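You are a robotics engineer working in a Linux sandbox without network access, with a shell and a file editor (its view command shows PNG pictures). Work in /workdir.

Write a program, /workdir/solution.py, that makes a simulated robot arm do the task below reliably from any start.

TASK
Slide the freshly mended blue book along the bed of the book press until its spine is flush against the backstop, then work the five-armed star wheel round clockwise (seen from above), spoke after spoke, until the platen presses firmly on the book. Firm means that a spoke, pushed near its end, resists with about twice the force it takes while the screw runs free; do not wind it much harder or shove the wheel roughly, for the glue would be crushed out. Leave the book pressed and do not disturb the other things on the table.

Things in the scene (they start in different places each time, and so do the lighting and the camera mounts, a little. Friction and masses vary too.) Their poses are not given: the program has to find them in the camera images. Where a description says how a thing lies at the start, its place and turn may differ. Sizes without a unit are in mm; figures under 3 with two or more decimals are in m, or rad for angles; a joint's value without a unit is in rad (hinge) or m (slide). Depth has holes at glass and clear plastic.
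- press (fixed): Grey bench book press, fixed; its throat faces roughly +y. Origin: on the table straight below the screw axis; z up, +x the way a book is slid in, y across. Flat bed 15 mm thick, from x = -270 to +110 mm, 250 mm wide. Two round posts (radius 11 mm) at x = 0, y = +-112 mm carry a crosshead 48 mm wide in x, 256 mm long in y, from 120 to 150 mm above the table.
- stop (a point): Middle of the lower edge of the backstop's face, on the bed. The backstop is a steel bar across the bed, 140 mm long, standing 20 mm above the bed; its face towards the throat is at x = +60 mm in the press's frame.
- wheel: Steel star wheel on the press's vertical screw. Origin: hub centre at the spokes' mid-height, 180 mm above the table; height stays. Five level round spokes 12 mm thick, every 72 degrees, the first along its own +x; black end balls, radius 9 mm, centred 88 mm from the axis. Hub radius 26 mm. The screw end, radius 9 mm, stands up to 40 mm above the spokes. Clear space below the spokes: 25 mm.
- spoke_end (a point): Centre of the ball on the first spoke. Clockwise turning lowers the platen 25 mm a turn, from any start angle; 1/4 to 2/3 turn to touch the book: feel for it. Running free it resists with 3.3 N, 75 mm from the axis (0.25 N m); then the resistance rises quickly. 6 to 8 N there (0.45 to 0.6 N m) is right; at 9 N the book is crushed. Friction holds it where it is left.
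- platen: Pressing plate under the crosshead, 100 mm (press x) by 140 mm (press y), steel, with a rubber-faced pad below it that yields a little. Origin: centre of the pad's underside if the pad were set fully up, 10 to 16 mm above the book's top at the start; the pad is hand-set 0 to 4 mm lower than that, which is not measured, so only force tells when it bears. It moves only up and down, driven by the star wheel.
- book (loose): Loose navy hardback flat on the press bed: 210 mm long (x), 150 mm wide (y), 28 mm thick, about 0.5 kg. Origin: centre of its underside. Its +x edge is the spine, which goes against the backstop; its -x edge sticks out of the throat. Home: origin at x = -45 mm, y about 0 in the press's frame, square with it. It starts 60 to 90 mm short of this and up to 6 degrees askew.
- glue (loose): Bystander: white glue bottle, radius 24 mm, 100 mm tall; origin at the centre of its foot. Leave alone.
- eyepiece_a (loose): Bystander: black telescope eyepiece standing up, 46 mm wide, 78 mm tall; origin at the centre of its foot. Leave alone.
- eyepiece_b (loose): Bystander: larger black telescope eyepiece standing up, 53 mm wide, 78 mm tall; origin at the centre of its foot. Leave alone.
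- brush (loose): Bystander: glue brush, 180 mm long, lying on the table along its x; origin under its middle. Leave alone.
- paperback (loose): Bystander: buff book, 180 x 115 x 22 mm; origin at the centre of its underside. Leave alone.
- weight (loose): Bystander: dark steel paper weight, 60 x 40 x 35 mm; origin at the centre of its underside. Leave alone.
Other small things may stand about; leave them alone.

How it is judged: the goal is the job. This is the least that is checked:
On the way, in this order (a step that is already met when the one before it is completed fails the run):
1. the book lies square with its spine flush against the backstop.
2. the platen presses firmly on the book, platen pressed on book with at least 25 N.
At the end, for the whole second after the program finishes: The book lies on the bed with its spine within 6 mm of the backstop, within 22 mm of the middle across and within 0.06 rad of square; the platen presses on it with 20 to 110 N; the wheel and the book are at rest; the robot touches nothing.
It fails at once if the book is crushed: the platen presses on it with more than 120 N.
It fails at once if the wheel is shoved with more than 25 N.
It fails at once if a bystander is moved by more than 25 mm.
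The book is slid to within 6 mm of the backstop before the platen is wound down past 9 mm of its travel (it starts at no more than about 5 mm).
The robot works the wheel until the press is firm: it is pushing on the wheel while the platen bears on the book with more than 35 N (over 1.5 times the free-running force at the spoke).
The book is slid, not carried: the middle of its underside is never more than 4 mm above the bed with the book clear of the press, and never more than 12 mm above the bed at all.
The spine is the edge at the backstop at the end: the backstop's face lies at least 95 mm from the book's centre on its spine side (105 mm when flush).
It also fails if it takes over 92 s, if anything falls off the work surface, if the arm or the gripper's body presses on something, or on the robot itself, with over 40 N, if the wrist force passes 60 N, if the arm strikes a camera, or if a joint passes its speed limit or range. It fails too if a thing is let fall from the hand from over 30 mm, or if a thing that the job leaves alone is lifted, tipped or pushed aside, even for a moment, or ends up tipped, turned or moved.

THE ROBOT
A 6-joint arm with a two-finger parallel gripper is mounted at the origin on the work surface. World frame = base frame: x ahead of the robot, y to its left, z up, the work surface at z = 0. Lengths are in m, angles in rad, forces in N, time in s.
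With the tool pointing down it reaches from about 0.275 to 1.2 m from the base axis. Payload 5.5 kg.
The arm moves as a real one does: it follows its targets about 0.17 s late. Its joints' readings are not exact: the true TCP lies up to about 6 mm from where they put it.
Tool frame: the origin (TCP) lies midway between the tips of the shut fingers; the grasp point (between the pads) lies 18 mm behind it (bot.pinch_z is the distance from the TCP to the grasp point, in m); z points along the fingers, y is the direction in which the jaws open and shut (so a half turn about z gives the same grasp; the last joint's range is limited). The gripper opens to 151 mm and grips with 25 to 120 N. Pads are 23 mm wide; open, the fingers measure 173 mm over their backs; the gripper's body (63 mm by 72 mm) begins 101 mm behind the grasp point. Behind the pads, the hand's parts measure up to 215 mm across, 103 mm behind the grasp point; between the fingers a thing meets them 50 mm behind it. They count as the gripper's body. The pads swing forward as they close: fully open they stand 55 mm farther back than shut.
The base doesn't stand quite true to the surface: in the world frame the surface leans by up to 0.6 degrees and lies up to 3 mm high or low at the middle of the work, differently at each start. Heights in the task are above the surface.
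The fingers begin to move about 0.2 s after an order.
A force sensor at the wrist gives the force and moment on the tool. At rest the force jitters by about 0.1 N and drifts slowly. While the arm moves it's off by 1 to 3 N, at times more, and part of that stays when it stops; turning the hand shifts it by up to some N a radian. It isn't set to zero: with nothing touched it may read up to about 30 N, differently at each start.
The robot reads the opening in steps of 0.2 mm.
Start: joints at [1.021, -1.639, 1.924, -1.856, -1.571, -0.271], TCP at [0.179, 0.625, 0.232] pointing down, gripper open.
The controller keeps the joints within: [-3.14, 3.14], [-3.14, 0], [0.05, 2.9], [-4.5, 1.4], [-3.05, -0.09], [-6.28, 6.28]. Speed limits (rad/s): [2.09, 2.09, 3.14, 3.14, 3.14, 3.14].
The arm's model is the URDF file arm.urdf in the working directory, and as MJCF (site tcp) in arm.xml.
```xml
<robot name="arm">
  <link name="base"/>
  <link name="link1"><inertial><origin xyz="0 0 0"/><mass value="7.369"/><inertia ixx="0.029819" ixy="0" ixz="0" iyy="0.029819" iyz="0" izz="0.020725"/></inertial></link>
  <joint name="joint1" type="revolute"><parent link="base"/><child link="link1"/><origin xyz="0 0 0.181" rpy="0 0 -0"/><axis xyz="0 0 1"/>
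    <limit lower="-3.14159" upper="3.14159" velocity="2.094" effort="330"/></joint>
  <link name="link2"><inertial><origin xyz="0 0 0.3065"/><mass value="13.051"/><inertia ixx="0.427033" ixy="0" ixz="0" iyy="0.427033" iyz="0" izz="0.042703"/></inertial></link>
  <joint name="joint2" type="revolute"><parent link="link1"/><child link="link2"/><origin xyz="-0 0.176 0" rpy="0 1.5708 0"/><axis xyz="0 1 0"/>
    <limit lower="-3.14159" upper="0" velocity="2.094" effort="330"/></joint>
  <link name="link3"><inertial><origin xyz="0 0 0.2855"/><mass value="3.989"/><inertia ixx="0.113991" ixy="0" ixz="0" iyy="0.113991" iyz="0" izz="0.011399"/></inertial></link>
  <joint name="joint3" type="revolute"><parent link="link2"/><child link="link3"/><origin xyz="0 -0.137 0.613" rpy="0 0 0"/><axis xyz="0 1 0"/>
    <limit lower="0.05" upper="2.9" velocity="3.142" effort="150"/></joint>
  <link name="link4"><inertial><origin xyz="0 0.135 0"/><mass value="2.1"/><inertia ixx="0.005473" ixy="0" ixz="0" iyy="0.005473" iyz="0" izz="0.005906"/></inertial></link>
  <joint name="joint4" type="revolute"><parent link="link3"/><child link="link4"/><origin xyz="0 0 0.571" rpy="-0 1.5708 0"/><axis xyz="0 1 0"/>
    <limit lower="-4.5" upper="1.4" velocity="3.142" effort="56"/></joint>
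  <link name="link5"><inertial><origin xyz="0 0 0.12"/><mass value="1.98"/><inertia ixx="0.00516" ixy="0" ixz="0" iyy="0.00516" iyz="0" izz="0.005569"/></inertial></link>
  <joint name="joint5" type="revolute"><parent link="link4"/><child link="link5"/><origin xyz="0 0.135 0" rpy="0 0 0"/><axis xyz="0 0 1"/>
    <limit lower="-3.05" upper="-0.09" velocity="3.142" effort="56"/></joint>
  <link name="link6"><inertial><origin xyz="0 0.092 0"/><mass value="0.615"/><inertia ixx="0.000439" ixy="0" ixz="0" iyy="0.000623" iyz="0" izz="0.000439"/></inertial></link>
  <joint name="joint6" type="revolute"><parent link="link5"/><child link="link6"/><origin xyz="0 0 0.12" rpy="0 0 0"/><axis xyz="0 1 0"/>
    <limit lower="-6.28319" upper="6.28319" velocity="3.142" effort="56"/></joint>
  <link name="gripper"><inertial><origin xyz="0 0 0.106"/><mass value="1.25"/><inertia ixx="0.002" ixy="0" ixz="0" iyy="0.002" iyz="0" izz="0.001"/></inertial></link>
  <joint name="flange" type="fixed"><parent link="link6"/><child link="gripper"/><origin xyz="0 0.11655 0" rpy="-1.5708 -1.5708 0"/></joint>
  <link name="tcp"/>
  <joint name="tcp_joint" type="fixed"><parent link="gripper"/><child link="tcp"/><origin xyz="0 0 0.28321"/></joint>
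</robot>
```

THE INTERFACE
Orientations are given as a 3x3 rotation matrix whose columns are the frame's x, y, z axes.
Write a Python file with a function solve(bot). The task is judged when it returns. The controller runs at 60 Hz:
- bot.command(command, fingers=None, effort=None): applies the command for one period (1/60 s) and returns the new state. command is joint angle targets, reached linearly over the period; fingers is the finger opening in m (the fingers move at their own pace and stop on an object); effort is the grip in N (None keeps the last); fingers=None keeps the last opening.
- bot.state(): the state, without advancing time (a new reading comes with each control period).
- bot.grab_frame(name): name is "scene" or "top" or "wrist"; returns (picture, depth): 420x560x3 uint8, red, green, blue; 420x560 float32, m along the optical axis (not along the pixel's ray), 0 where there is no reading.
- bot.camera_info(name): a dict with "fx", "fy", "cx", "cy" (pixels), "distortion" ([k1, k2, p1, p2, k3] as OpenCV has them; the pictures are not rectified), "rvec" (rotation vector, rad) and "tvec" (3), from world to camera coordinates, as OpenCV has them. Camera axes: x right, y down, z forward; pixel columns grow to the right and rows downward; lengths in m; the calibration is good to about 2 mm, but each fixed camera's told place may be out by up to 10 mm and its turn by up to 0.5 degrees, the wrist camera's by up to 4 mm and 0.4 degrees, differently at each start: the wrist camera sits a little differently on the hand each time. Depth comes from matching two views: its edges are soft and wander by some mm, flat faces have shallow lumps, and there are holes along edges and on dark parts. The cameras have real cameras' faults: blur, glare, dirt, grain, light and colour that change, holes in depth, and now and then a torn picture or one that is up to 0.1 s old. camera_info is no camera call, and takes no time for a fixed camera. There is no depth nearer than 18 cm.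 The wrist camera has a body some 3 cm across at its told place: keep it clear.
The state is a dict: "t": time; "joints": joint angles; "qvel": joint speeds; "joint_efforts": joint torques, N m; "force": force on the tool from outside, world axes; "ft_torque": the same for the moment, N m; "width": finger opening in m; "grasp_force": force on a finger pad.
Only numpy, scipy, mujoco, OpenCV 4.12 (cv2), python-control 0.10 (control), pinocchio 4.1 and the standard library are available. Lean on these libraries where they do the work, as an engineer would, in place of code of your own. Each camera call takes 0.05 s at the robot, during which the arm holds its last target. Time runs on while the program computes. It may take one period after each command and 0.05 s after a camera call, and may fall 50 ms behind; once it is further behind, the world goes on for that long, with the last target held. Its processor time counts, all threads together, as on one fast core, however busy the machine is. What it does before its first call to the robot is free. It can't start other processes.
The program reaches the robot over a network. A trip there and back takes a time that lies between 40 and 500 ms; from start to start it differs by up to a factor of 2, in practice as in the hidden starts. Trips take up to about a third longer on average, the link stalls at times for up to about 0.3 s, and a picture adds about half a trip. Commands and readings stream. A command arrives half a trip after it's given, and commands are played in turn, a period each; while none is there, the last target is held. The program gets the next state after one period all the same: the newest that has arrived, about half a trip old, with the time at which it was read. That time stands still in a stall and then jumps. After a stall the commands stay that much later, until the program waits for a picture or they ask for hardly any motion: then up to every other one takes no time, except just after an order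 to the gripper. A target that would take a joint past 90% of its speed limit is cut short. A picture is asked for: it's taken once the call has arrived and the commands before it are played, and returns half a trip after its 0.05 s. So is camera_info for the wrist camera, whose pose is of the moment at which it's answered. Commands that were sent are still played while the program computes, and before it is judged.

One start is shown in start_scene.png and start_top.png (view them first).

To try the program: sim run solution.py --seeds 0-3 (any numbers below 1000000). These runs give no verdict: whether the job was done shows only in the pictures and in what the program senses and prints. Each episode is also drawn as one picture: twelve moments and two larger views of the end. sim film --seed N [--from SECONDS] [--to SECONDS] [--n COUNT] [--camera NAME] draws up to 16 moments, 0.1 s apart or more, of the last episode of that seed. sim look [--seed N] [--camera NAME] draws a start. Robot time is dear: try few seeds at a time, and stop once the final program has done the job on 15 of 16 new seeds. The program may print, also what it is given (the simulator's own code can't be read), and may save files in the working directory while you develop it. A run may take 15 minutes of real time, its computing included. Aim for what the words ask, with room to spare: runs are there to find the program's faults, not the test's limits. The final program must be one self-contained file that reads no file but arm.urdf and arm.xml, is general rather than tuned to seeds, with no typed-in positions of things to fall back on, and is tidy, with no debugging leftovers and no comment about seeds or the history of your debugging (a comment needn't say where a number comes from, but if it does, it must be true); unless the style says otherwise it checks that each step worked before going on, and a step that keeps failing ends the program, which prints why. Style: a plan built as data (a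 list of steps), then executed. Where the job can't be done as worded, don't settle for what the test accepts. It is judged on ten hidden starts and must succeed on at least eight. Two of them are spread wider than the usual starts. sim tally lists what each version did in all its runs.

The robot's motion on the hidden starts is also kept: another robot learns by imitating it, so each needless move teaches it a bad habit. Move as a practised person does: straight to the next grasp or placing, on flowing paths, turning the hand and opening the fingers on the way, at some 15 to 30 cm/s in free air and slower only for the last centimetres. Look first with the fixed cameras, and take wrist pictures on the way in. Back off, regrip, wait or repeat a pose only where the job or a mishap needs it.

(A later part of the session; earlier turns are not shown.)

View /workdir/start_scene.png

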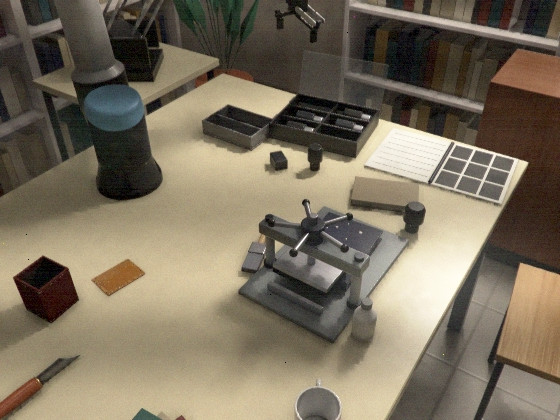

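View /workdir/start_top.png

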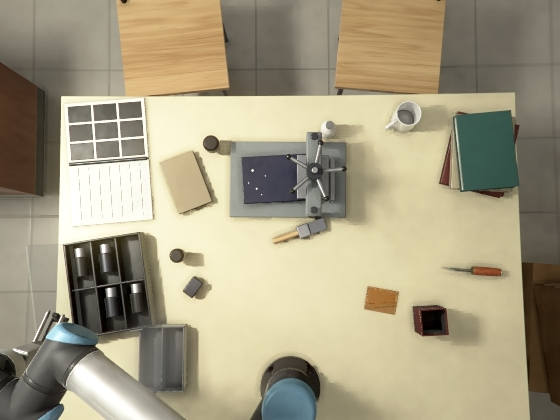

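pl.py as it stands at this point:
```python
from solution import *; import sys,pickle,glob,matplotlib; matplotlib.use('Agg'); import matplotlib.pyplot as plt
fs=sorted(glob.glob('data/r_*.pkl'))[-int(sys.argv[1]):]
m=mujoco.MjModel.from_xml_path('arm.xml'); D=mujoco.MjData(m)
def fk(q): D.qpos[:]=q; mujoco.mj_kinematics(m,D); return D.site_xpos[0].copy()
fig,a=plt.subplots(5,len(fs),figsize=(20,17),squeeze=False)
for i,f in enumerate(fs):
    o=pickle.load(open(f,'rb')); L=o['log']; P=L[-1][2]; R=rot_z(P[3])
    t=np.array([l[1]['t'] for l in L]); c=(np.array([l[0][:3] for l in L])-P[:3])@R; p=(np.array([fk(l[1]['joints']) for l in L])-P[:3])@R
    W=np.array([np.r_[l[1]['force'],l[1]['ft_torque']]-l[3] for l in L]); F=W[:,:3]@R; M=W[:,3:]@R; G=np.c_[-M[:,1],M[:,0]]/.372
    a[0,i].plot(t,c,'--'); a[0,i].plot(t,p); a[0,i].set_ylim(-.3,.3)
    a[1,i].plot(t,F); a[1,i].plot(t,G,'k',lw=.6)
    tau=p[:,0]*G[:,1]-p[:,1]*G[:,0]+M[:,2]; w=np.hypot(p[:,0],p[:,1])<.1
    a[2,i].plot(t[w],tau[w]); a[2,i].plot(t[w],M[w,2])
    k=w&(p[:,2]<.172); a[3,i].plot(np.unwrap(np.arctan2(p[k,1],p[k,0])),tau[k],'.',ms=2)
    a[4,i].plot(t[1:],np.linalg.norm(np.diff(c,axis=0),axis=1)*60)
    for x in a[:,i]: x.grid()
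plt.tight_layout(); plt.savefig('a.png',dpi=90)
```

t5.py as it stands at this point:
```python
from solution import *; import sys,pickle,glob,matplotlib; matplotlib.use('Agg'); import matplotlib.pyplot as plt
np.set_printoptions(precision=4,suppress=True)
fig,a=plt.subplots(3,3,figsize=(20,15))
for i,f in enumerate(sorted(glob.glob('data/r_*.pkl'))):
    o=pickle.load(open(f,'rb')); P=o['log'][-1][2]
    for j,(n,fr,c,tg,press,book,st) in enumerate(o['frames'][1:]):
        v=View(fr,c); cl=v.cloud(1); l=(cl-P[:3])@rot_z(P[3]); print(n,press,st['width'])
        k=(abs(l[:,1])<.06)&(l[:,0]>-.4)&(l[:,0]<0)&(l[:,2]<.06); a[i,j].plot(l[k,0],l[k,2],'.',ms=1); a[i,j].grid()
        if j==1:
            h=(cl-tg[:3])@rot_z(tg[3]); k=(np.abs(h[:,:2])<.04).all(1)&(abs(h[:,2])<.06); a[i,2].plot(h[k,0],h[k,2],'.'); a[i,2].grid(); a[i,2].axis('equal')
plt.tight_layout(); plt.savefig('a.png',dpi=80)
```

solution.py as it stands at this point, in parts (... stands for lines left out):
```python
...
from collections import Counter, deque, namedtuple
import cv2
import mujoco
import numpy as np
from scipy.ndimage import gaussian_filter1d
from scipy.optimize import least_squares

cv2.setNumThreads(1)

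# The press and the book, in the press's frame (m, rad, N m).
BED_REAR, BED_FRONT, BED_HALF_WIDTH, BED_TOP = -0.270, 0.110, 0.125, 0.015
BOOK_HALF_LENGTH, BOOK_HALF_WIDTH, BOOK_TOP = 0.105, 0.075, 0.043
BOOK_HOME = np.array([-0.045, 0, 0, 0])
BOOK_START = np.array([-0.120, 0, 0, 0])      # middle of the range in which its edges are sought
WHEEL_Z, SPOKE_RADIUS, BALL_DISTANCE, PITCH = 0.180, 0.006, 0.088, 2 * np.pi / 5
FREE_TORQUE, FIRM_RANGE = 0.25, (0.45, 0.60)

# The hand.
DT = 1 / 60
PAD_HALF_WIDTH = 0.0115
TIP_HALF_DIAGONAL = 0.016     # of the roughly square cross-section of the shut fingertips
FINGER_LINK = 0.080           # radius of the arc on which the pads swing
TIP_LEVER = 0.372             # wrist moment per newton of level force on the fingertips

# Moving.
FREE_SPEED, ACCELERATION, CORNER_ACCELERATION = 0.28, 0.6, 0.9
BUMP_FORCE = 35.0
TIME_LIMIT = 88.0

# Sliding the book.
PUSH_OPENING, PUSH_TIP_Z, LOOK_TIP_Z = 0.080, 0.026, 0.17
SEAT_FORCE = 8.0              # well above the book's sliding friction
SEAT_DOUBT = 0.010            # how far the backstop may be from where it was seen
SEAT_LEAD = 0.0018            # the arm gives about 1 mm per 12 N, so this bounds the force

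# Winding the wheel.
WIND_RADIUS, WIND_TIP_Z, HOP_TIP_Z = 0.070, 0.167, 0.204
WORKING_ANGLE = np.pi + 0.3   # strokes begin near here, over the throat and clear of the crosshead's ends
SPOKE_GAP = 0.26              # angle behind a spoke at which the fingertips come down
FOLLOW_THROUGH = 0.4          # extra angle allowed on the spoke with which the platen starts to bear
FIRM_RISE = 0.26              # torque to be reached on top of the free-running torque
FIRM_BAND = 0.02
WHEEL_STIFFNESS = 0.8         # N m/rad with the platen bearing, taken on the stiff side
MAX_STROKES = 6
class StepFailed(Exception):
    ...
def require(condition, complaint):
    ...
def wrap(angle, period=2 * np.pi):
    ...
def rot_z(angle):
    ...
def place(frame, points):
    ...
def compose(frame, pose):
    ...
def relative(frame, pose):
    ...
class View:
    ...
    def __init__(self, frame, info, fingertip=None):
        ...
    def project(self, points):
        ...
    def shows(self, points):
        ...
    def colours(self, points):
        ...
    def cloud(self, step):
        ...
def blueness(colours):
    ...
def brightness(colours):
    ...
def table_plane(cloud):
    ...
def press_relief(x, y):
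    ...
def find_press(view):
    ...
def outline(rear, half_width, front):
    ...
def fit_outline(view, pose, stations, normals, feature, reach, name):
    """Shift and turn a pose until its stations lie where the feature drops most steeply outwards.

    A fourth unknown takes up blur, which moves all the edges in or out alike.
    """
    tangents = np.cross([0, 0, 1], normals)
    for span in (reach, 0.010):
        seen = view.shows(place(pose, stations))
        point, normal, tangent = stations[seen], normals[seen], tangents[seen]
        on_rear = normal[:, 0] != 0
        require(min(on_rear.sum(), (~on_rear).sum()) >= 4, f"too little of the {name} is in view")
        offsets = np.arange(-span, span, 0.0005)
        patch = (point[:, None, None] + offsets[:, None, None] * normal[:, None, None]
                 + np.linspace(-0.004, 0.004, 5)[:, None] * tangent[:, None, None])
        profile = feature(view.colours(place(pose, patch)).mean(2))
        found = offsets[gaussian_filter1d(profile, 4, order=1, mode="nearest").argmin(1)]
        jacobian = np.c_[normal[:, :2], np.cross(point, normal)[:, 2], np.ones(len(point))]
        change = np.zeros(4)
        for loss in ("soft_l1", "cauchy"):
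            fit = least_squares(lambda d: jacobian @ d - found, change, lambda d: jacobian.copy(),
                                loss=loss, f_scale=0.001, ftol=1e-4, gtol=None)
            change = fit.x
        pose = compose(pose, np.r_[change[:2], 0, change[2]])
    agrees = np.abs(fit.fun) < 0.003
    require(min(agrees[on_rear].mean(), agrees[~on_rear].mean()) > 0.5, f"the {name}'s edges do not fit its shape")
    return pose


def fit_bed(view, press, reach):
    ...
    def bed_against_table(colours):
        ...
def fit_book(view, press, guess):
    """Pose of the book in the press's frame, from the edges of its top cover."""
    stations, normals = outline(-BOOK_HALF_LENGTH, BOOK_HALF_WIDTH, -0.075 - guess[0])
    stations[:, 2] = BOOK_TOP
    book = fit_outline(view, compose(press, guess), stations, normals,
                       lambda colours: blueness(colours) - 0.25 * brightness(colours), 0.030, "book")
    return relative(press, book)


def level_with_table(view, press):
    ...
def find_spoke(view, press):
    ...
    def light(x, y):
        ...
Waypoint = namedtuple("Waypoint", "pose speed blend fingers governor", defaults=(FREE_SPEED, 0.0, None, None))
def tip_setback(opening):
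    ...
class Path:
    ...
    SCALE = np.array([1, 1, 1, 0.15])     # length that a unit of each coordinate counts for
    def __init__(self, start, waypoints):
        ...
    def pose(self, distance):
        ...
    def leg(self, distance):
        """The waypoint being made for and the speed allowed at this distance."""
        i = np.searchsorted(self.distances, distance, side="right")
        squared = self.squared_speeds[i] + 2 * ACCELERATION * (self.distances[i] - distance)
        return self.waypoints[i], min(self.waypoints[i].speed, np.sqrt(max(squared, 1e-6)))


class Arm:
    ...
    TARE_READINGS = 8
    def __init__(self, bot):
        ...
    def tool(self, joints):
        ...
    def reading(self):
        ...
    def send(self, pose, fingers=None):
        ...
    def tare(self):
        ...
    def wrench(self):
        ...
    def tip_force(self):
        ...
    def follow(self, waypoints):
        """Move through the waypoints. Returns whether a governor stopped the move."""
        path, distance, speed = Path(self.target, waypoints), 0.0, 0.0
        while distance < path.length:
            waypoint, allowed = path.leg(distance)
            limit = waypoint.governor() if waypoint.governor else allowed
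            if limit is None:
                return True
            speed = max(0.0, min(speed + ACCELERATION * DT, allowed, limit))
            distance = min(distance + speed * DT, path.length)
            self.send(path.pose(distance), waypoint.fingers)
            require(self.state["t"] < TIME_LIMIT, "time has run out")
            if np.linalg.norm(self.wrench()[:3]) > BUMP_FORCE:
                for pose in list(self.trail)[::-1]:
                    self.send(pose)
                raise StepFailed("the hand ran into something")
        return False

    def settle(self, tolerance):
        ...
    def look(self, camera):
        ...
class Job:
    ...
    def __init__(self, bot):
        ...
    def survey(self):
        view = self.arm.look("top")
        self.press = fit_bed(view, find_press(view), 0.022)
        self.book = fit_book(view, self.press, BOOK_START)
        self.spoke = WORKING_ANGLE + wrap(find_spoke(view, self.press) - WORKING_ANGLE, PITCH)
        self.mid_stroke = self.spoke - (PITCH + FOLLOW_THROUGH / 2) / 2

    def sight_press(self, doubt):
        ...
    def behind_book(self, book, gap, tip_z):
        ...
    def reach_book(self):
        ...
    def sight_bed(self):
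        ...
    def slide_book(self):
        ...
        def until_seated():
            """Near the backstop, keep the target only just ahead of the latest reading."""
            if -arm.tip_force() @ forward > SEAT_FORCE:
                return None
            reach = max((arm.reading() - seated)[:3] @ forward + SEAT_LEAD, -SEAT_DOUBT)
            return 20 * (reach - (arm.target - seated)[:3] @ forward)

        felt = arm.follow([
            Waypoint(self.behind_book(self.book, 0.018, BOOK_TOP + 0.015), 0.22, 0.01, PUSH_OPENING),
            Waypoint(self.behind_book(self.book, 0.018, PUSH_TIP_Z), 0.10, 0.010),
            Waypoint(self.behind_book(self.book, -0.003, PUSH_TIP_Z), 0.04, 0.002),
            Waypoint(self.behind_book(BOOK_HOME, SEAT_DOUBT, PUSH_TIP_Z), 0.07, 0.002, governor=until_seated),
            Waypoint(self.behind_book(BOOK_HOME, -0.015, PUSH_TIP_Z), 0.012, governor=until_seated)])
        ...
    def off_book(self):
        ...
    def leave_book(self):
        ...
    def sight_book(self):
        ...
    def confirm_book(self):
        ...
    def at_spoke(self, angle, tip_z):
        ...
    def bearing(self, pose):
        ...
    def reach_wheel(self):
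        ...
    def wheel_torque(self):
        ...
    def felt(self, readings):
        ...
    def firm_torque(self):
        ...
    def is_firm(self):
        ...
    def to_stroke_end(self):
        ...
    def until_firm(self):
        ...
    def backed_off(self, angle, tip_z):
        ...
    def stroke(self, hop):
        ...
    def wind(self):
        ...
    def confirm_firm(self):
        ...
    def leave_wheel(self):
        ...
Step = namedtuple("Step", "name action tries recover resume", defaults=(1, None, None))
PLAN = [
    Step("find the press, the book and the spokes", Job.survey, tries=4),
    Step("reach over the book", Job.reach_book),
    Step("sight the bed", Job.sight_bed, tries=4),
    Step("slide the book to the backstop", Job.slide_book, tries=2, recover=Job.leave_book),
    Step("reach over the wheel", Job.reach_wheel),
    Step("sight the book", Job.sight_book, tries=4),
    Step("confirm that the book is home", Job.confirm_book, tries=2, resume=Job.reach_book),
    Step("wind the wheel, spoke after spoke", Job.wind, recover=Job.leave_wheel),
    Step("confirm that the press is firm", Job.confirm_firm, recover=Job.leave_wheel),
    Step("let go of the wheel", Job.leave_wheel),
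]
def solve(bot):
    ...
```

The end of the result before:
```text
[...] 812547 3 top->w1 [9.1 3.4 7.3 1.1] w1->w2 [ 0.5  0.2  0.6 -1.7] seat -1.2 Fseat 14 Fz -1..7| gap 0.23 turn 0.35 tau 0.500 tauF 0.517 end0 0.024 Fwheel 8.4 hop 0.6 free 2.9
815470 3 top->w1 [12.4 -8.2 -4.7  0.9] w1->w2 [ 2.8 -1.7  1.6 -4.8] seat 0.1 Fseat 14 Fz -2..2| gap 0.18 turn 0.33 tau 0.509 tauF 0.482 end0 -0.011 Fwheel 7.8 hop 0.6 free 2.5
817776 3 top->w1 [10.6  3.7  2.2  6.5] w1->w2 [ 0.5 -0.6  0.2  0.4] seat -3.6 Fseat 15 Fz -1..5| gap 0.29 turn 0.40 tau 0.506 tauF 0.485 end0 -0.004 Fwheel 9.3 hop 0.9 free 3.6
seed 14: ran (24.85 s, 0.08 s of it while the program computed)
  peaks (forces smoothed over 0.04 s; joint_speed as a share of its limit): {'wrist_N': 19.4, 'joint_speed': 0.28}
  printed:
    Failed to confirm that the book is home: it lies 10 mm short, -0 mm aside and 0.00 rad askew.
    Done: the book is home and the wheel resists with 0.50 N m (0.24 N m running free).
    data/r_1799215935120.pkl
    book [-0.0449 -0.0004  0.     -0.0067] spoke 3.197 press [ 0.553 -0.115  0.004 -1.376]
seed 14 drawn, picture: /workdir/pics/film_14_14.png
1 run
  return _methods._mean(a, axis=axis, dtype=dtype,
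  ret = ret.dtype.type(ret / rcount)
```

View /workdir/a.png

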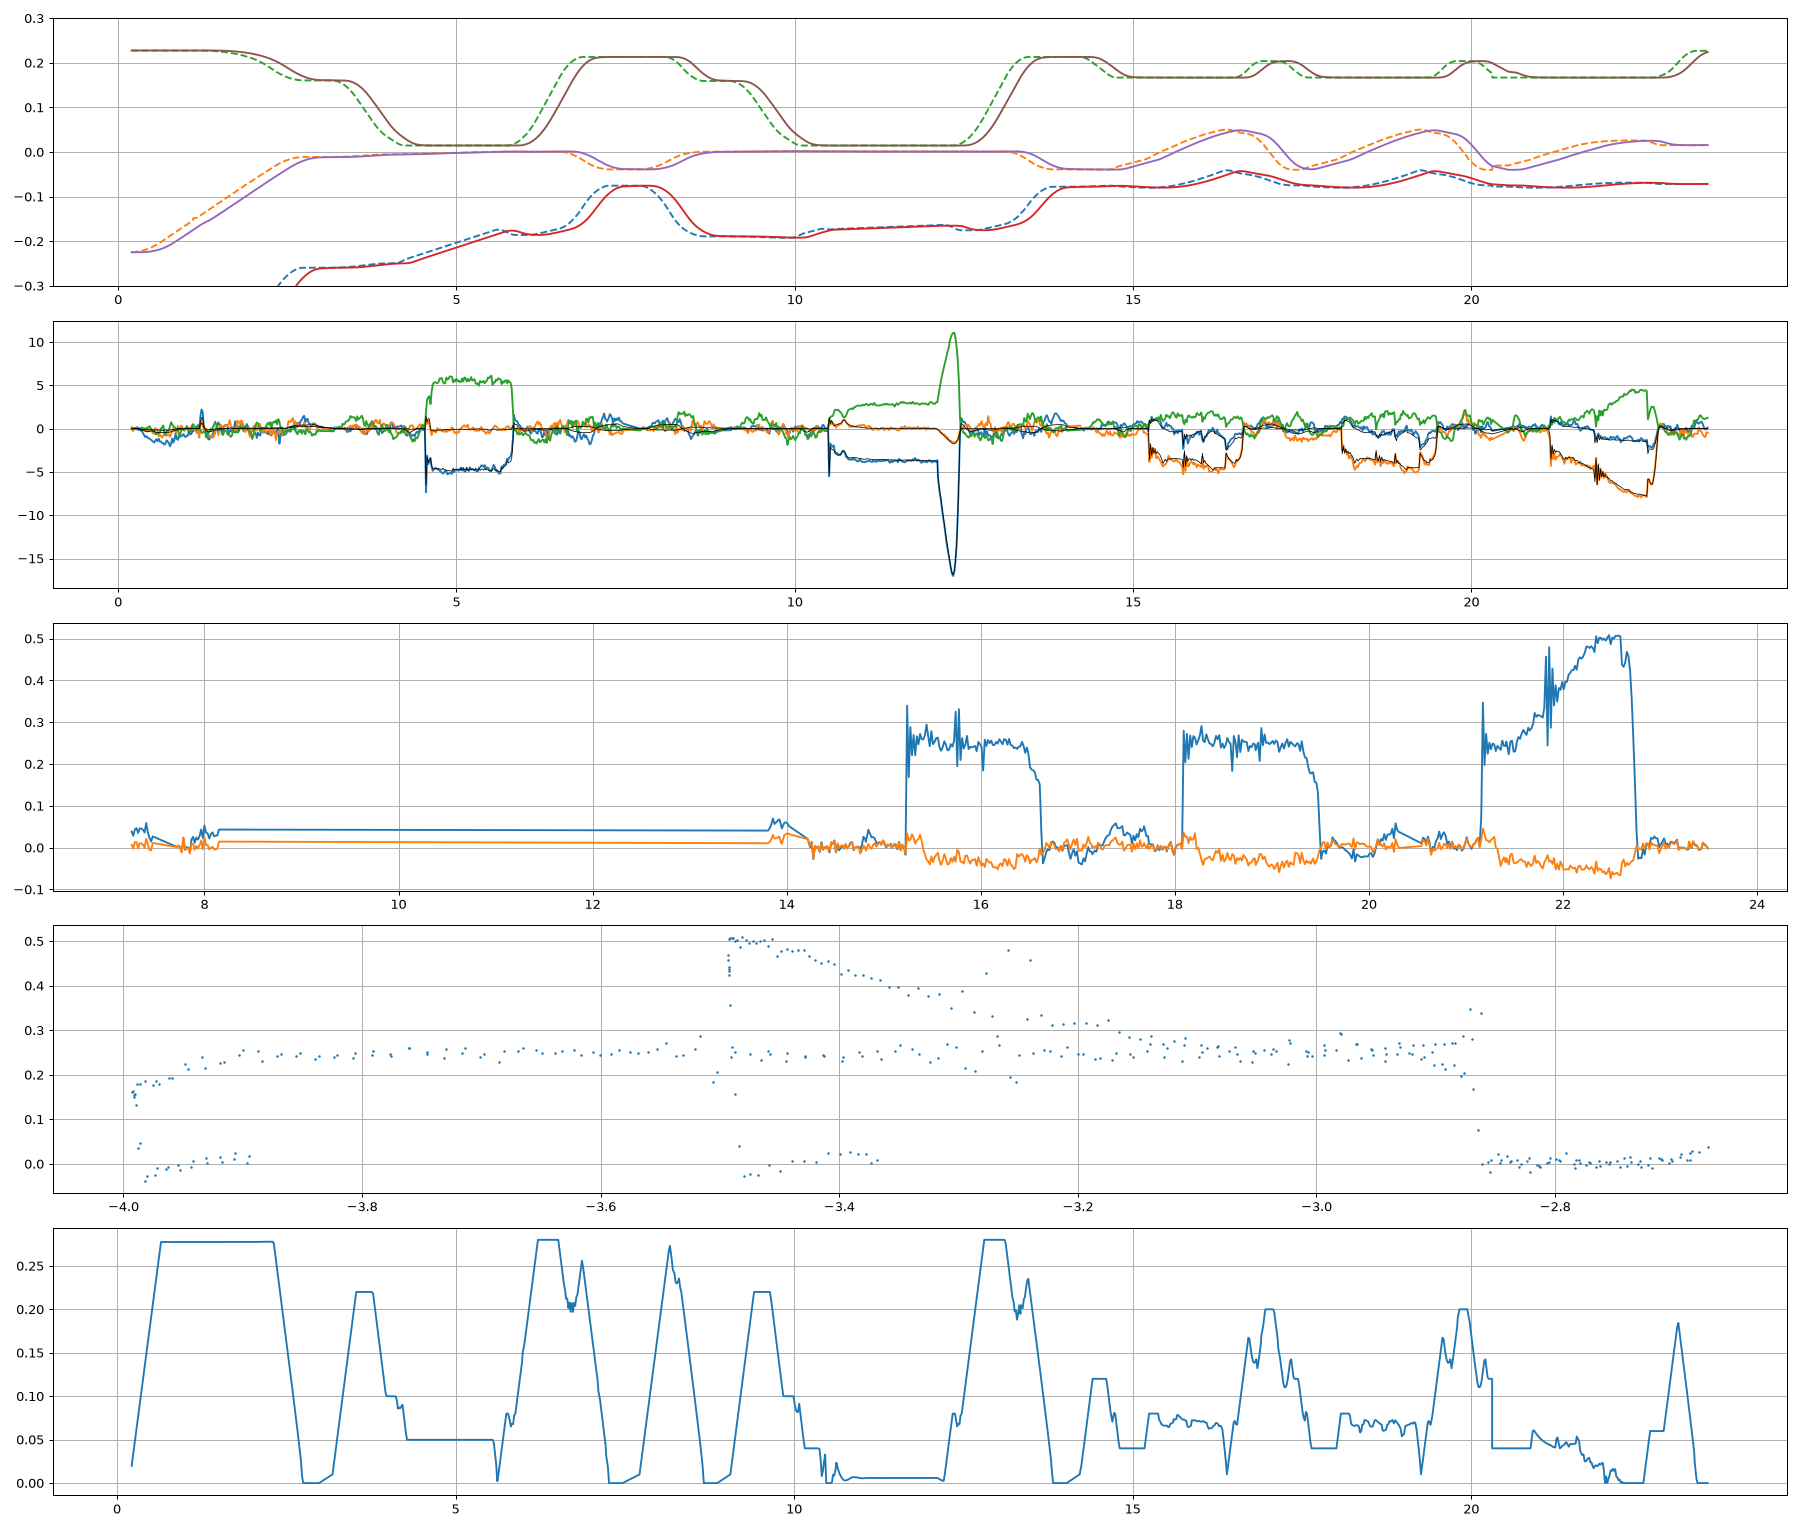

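```bash
cd /workdir; python3 - <<'E'
s=open('solution.py').read()
def rep(a,b):
    global s
    assert s.count(a)==1,a
    s=s.replace(a,b)
rep("TIME_LIMIT = 88.0\n","")
rep('''            require(self.state["t"] < TIME_LIMIT, "time has run out")\n''',"")
rep("FREE_SPEED, ACCELERATION, CORNER_ACCELERATION = 0.28, 0.6, 0.9\n","FREE_SPEED, LEAST_SPEED = 0.28, 0.001\nACCELERATION, CORNER_ACCELERATION = 0.6, 0.9\n")
rep("max(0.0, min(speed","max(LEAST_SPEED, min(speed")
rep("np.sqrt(max(squared, 1e-6))","np.sqrt(max(squared, 0))")
rep("PUSH_OPENING, PUSH_TIP_Z, LOOK_TIP_Z = 0.080, 0.026, 0.17\n","PUSH_OPENING, PUSH_TIP_Z, LOOK_TIP_Z = 0.080, 0.025, 0.17\nPUSH_CLIMB = 0.002            # rising a little keeps the pads' friction from pinning the book to the bed\n")
rep("SEAT_FORCE = 8.0 ","SEAT_FORCE = 9.0 ")
rep("SEAT_DOUBT, PUSH_TIP_Z), 0.07","SEAT_DOUBT, PUSH_TIP_Z + PUSH_CLIMB), 0.07")
rep("Waypoint(self.behind_book(BOOK_HOME, -0.015, PUSH_TIP_Z), 0.012, governor=until_seated)])","Waypoint(self.behind_book(BOOK_HOME, -0.015, PUSH_TIP_Z + 1.3 * PUSH_CLIMB), 0.012, governor=until_seated)])")
open('solution.py','w').write(s)
E
cat solution.py tail.py > dev.py; cp dev.py inj.py; cat >> inj.py <<'E'
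_c=_Spy.command; _q=deque(maxlen=24)
def _late(s,q,f=None,effort=None):
    _q.append(_c(s,q,f,effort)); return _q[0]
_Spy.command=_late
_lw=Job.leave_wheel
def _retouch(self):
    a=self.arm; a0=self.bearing(a.reading()); _lw(self)
    for _ in range(60): a.send(a.target)
    a.follow([Waypoint(self.backed_off(0,WIND_TIP_Z),.1)]); a.settle(.001)
    a.follow([Waypoint(self.backed_off(-.08,WIND_TIP_Z),.02,.002),Waypoint(self.backed_off(-.15,WIND_TIP_Z),.003,governor=lambda: None if self.wheel_torque()>.15 else 1)])
    print('released at',a0,'met again at',self.bearing(a.reading()),self.wheel_torque()); _lw(self)
PLAN[-1]=PLAN[-1]._replace(action=_retouch)
E
sim run inj.py --seeds 14; sim run dev.py --seeds 15-17; python3 st.py 4; python3 pl.py 4
```

View /workdir/a.png

```text
seed 14: ran (32.34 s, 0.08 s of it while the program computed)
  peaks (forces smoothed over 0.04 s; joint_speed as a share of its limit): {'wrist_N': 19.1, 'joint_speed': 0.28}
  printed:
    released at 2.8166017505518823 met again at 2.8228083093170264 0.004132184859977209
    Done: the book is home and the wheel resists with 0.49 N m (0.23 N m running free).
    data/r_1799216033394.pkl
    book [-0.0444 -0.0004  0.     -0.0072] spoke 3.194 press [ 0.554 -0.114  0.004 -1.378]
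seed 14 drawn, picture: /workdir/pics/film_15_14.png
1 run
seed 15: ran (20.58 s, 0.08 s of it while the program computed)
  peaks (forces smoothed over 0.04 s; joint_speed as a share of its limit): {'wrist_N': 14.86, 'joint_speed': 0.27}
  printed:
    Done: the book is home and the wheel resists with 0.50 N m (0.25 N m running free).
    data/r_1799216071371.pkl
    book [-0.0401 -0.0053  0.     -0.0193] spoke 3.196 press [ 0.518 -0.187  0.003 -1.826]
seed 16: ran (21.47 s, 0.11 s of it while the program computed)
  peaks (forces smoothed over 0.04 s; joint_speed as a share of its limit): {'wrist_N': 19.74, 'joint_speed': 0.48}
  printed:
    Done: the book is home and the wheel resists with 0.50 N m (0.25 N m running free).
    data/r_1799216075366.pkl
    book [-0.0446 -0.0003  0.     -0.0047] spoke 3.722 press [ 0.489 -0.292  0.01  -1.368]
seed 17: ran (21.62 s, 0.14 s of it while the program computed)
  peaks (forces smoothed over 0.04 s; joint_speed as a share of its limit): {'wrist_N': 14.26, 'joint_speed': 0.27}
  printed:
    Done: the book is home and the wheel resists with 0.49 N m (0.23 N m running free).
    data/r_1799216073498.pkl
    book [-0.0435 -0.0013  0.      0.0022] spoke 2.864 press [ 0.596 -0.25   0.008 -1.653]
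seed 15 drawn, picture: /workdir/pics/film_18_15.png
seed 16 drawn, picture: /workdir/pics/film_18_16.png
seed 17 drawn, picture: /workdir/pics/film_18_17.png
3 run
033394 3 top->w1 [ 9.   3.6 -1.8 -7.6] w1->w2 [ 0.7 -0.2  0.5 -0.7] seat -2.1 Fseat 18 Fz -2..7| gap 0.20 turn 0.46 tau 0.498 tauF 0.493 end0 -0.001 Fwheel 8.8 hop 0.6 free 2.8
071371 3 top->w1 [ 6.5  3.   1.7 -1.8] w1->w2 [ 1.2 -1.3 -0.5 -1. ] seat -1.6 Fseat 15 Fz -2..2| gap 0.29 turn 0.41 tau 0.513 tauF 0.482 end0 -0.003 Fwheel 9.3 hop 0.6 free 2.4
073498 3 top->w1 [ 7.7 14.4 16.4 -6.1] w1->w2 [-0.7  1.9  0.6  2.1] seat 1.1 Fseat 14 Fz -2..4| gap 0.21 turn 0.53 tau 0.492 tauF 0.516 end0 0.007 Fwheel 9.9 hop 0.6 free 3.3
075366 3 top->w1 [-4.1 13.3 -2.1  2.8] w1->w2 [1.6 1.1 0.7 4.2] seat -3.5 Fseat 16 Fz -2..10| gap 0.25 turn 0.49 tau 0.530 tauF 0.525 end0 -0.002 Fwheel 8.7 hop 0.6 free 3.9
```

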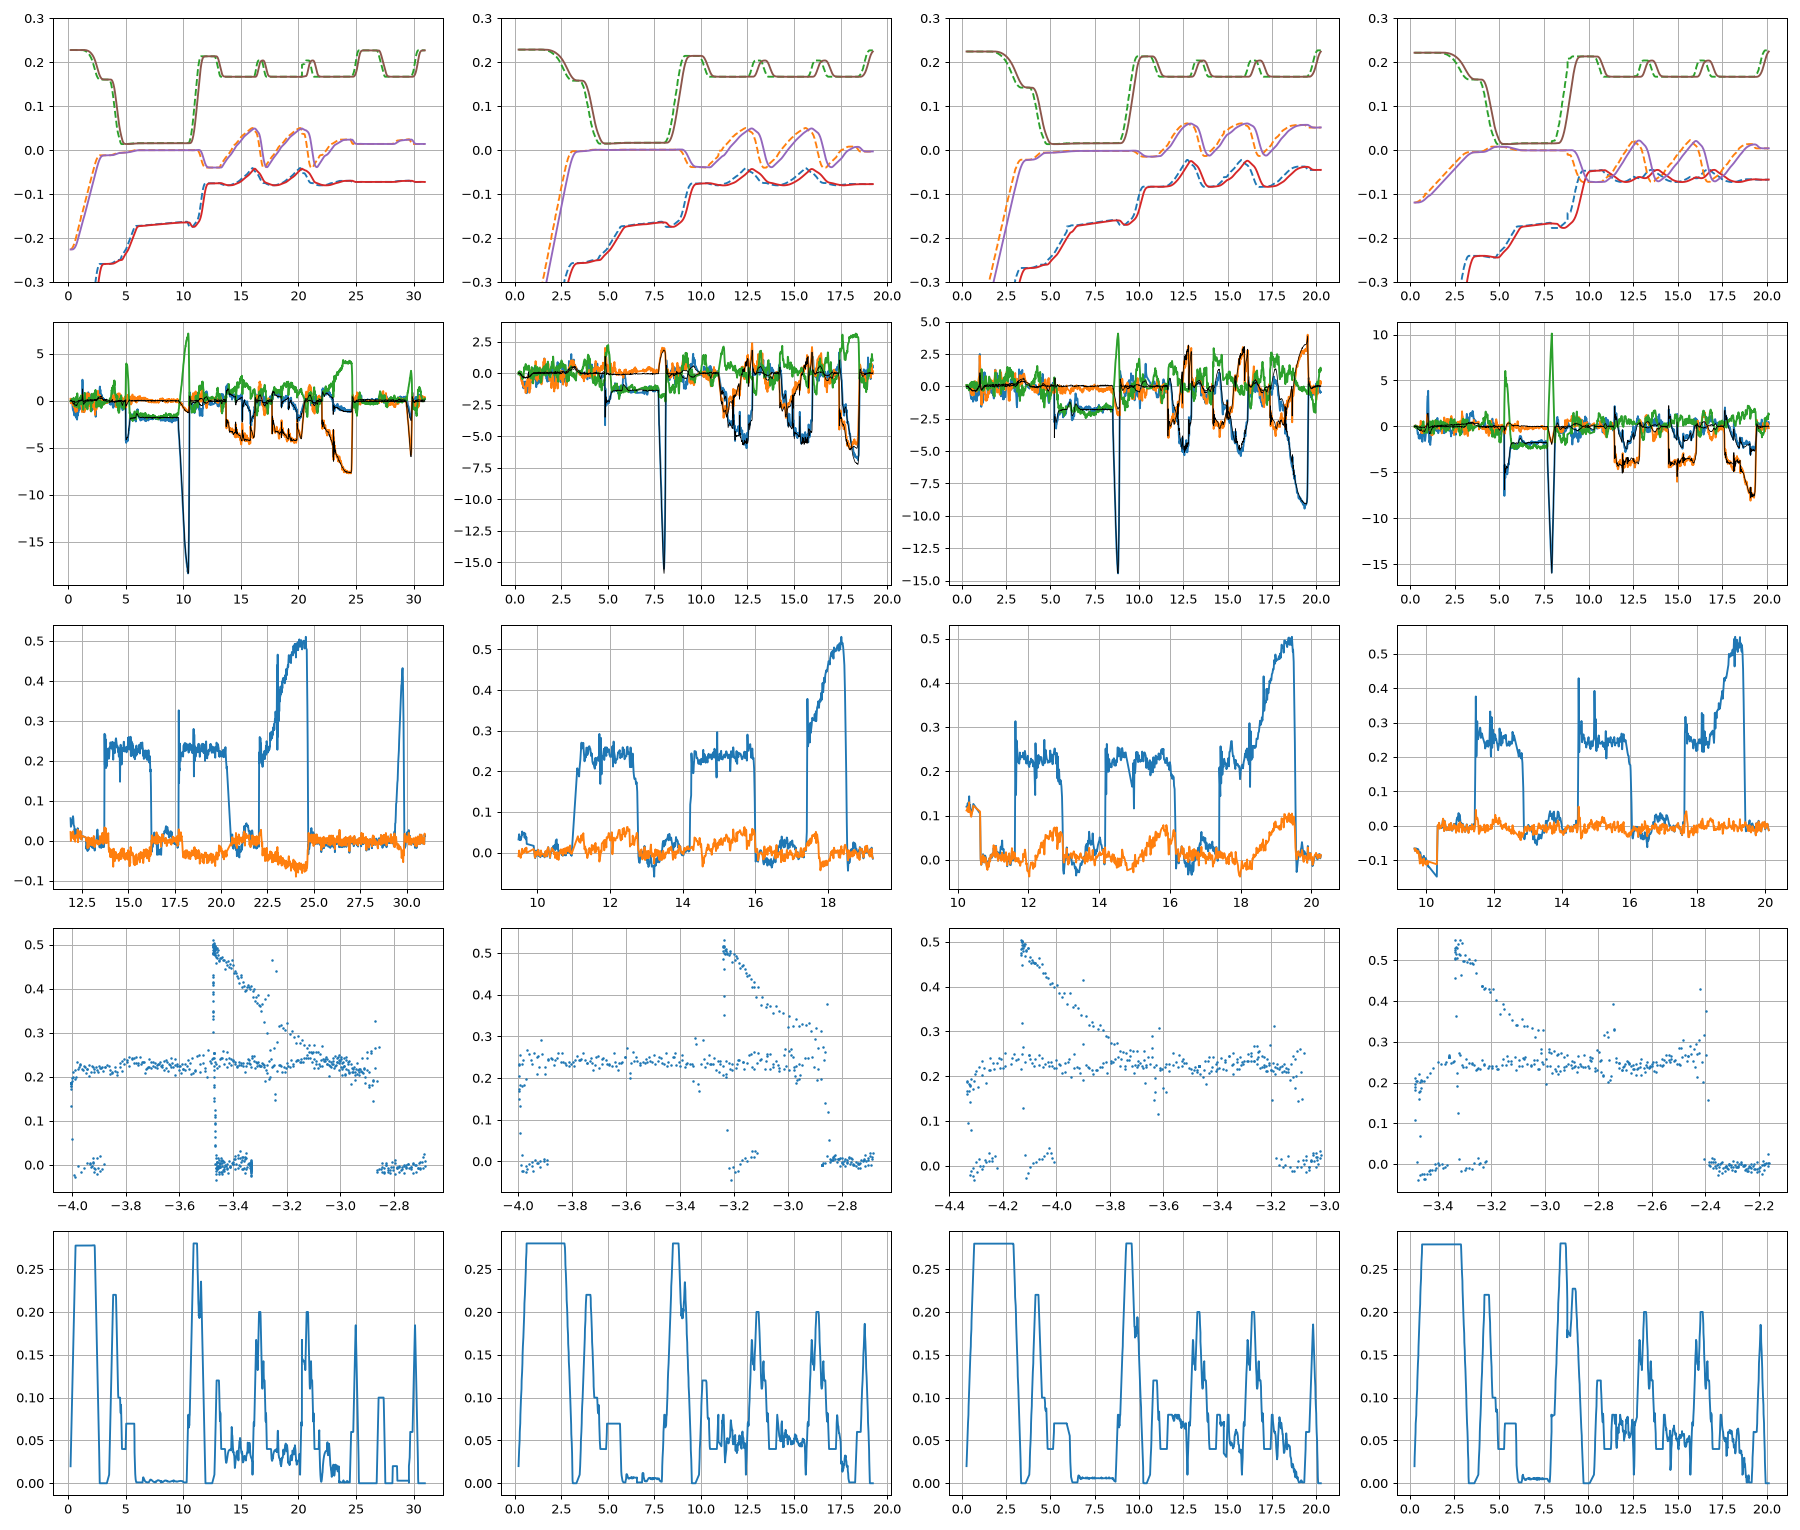

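```bash
cd /workdir; cat > t6.py <<'E'
from solution import *; import sys,pickle,glob,matplotlib; matplotlib.use('Agg'); import matplotlib.pyplot as plt
fs=sorted(glob.glob('data/r_*.pkl'))[-3:]
fig,a=plt.subplots(3,3,figsize=(20,17))
for i,f in enumerate(fs):
    o=pickle.load(open(f,'rb')); P=o['log'][-1][2]; n,fr,c,tg,press,book,st=o['frames'][-1]
    v=View(fr,c,place(tg,[-.0115,0,0])); a[i,0].imshow(fr[0][:300,130:430]); b=fit_book(v,P,BOOK_HOME)
    gy,gx=np.mgrid[.14:-.14:-.001,-.29:0:.001]; col=v.colours(place(P,np.dstack([gx,gy,gx*0+.043])))
    a[i,1].imshow(col/col.max(),extent=[-.29,0,-.14,.14]); a[i,2].imshow(blueness(col)-.25*brightness(col),extent=[-.29,0,-.14,.14])
    r=place(b,[[0,.075,0],[-.105,.075,0],[-.105,-.075,0],[0,-.075,0]])
    for k in (1,2): a[i,k].plot(r[:,0],r[:,1],'r',lw=.6)
plt.tight_layout(); plt.savefig('a.png',dpi=85)
E
python3 t6.py
```

View /workdir/a.png

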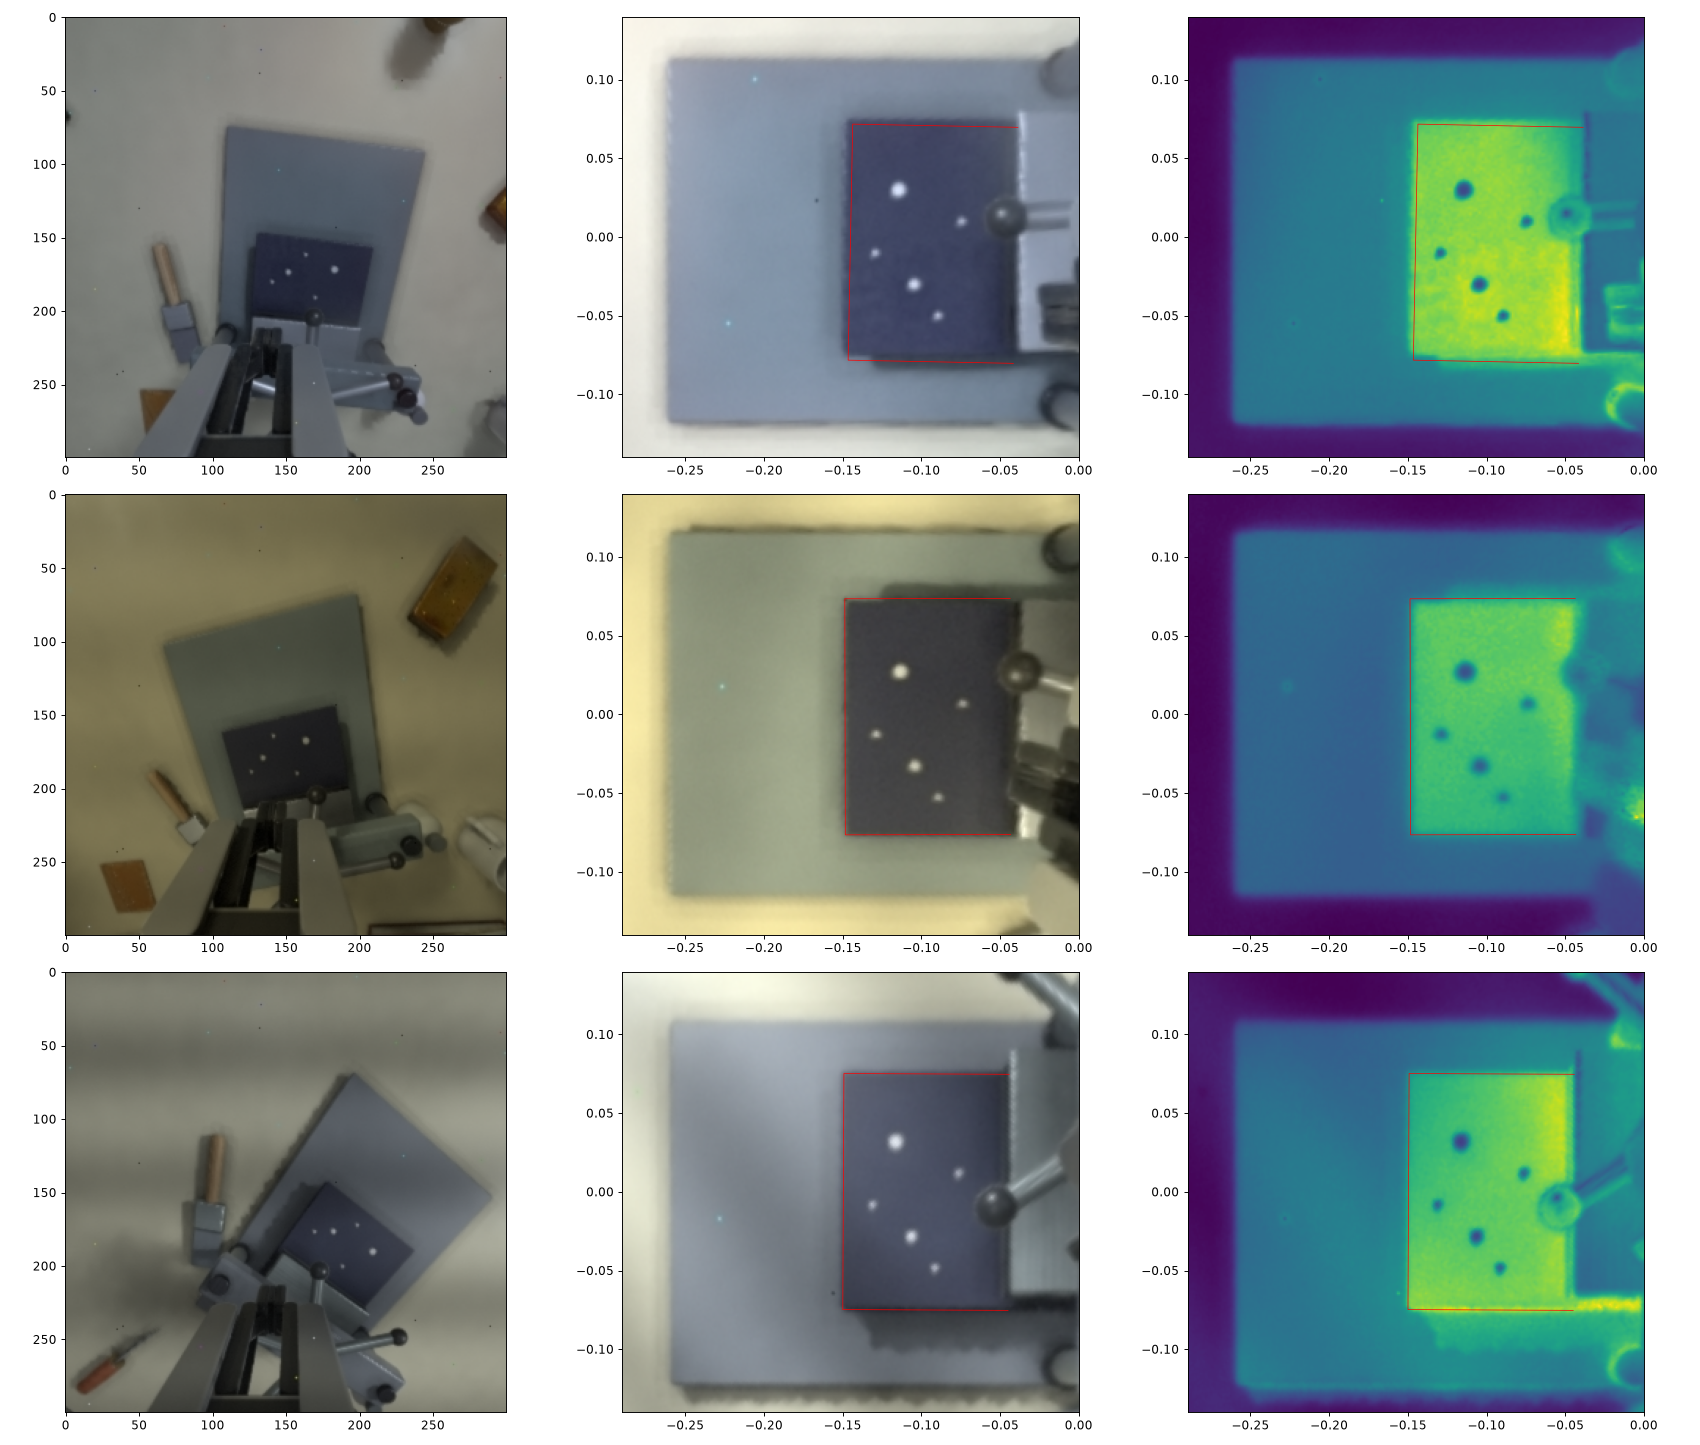

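```bash
cd /workdir; cat > t7.py <<'E'
import pickle,glob,numpy as np
np.set_printoptions(precision=1,suppress=True,linewidth=200)
src=open('solution.py').read(); O=[pickle.load(open(f,'rb')) for f in sorted(glob.glob('data/r_*.pkl'))]
for w in (0,.1,.25):
  for sw in (1,0):
    g={}; exec(src.replace('0.25 * brightness',f'{w} * brightness').replace('np.ones(len(point))]',f'np.ones(len(point))*({sw} if name=="book" else 1)]'),g)
    r=[];q=[]
    for o in O:
        P=o['log'][-1][2]; n,fr,c,tg,press,book,st=o['frames'][-1]
        r.append(g['fit_book'](g['View'](fr,c,g['place'](tg,[-.0115,0,0])),P,g['BOOK_HOME'])-g['BOOK_HOME'])
        q.append(g['fit_book'](g['View'](*o['frames'][0][1:3]),o['frames'][1][4],g['BOOK_START']))
    r=np.array(r)*1000; print(w,sw,'x',r[:,0],'yaw',r[:,3],'\n     top',np.array(q)[:,0]*1000,np.array(q)[:,3]*1000)
E
python3 t7.py
```

```text
0 1 x [ 1.6  1.  -1.5  1.   0.2  0.6  1.2 -0.2  0.2  1.4  1.   0.2] yaw [  5.2  -9.4  -1.9   1.5  -5.1  -6.5  12.   -9.2  -6.  -15.9  -0.9  -2.6] 
     top [-106.2 -113.4 -126.6 -128.3 -122.2 -128.2 -116.3 -115.4 -115.4 -115.4 -126.7 -108.5] [  23.4  -81.1  -14.6  -79.5  -81.1 -107.    76.1   42.8   42.8  -38.4   22.9  -23. ]
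0 0 x [ 2.9  2.5 -1.   1.6 -0.5  1.4  1.7 -0.3 -0.1  1.   2.9 -0.9] yaw [  8.9  -9.6  -2.2   3.  -10.5  -7.   13.1  -9.7  -6.5 -16.5  -4.8  -5.7] 
     top [-105.3 -112.8 -126.2 -127.  -122.6 -129.  -116.2 -115.6 -115.6 -115.8 -127.2 -108. ] [  20.4  -80.7  -14.2  -67.1  -81.4 -110.2   75.2   41.6   41.6  -40.6   24.5  -23. ]
0.1 1 x [ 2.   1.3 -1.5  1.2  0.4  0.8  1.2 -0.2  0.4  1.5  1.4  0.4] yaw [  5.7  -8.2  -3.9  -0.   -6.9  -6.9   8.9 -10.7  -6.5 -16.8   1.5  -5.4] 
     top [-105.6 -113.1 -126.7 -127.9 -121.9 -127.6 -116.  -115.  -115.  -114.9 -126.5 -108.4] [  18.8  -82.   -15.7  -76.5  -80.4 -105.    76.6   41.7   41.7  -38.6   23.8  -23.7]
0.1 0 x [ 2.6  2.2 -1.2  1.5 -0.7  1.3  1.5 -0.5 -0.3  0.9  2.2 -1.1] yaw [  8.6  -5.3  -3.1   0.1  -8.5  -7.4  11.1 -10.3  -5.6 -19.7   0.4  -6.9] 
     top [-105.3 -113.  -126.6 -127.2 -122.8 -129.  -116.4 -115.9 -115.9 -115.9 -127.5 -108.6] [  19.   -82.6  -15.9  -71.9  -82.9 -114.8   77.    38.4   38.4  -42.9   24.5  -23.8]
0.25 1 x [ 2.1  1.5 -1.2  1.4  0.8  0.8  1.4  0.1  0.6  4.9  1.5  0.4] yaw [  6.2  -6.8  -4.2   2.6  -9.5  -8.   11.2  -6.7  -7.  -19.3   2.2  -4.8] 
     top [-105.4 -113.1 -126.5 -127.5 -121.7 -127.4 -115.7 -114.7 -114.7 -114.6 -126.6 -108.2] [  17.8  -83.4  -15.1  -74.6  -79.6 -107.4   79.    41.5   41.5  -39.7   23.1  -25.3]
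0.25 0 x [ 2.4  2.  -1.4  1.5 -0.8  1.2  1.4 -0.7 -0.4  0.8  1.7 -1.2] yaw [  8.7  -5.4  -2.1   1.1  -8.5  -6.9  11.2  -8.2  -4.4 -18.1   2.7  -5.9] 
     top [-105.3 -113.3 -126.7 -127.3 -123.2 -128.7 -116.5 -116.1 -116.1 -115.9 -127.6 -109. ] [  17.7  -84.1  -16.4  -74.5  -83.1 -108.2   79.1   38.6   38.6  -43.1   24.5  -28.1]
```

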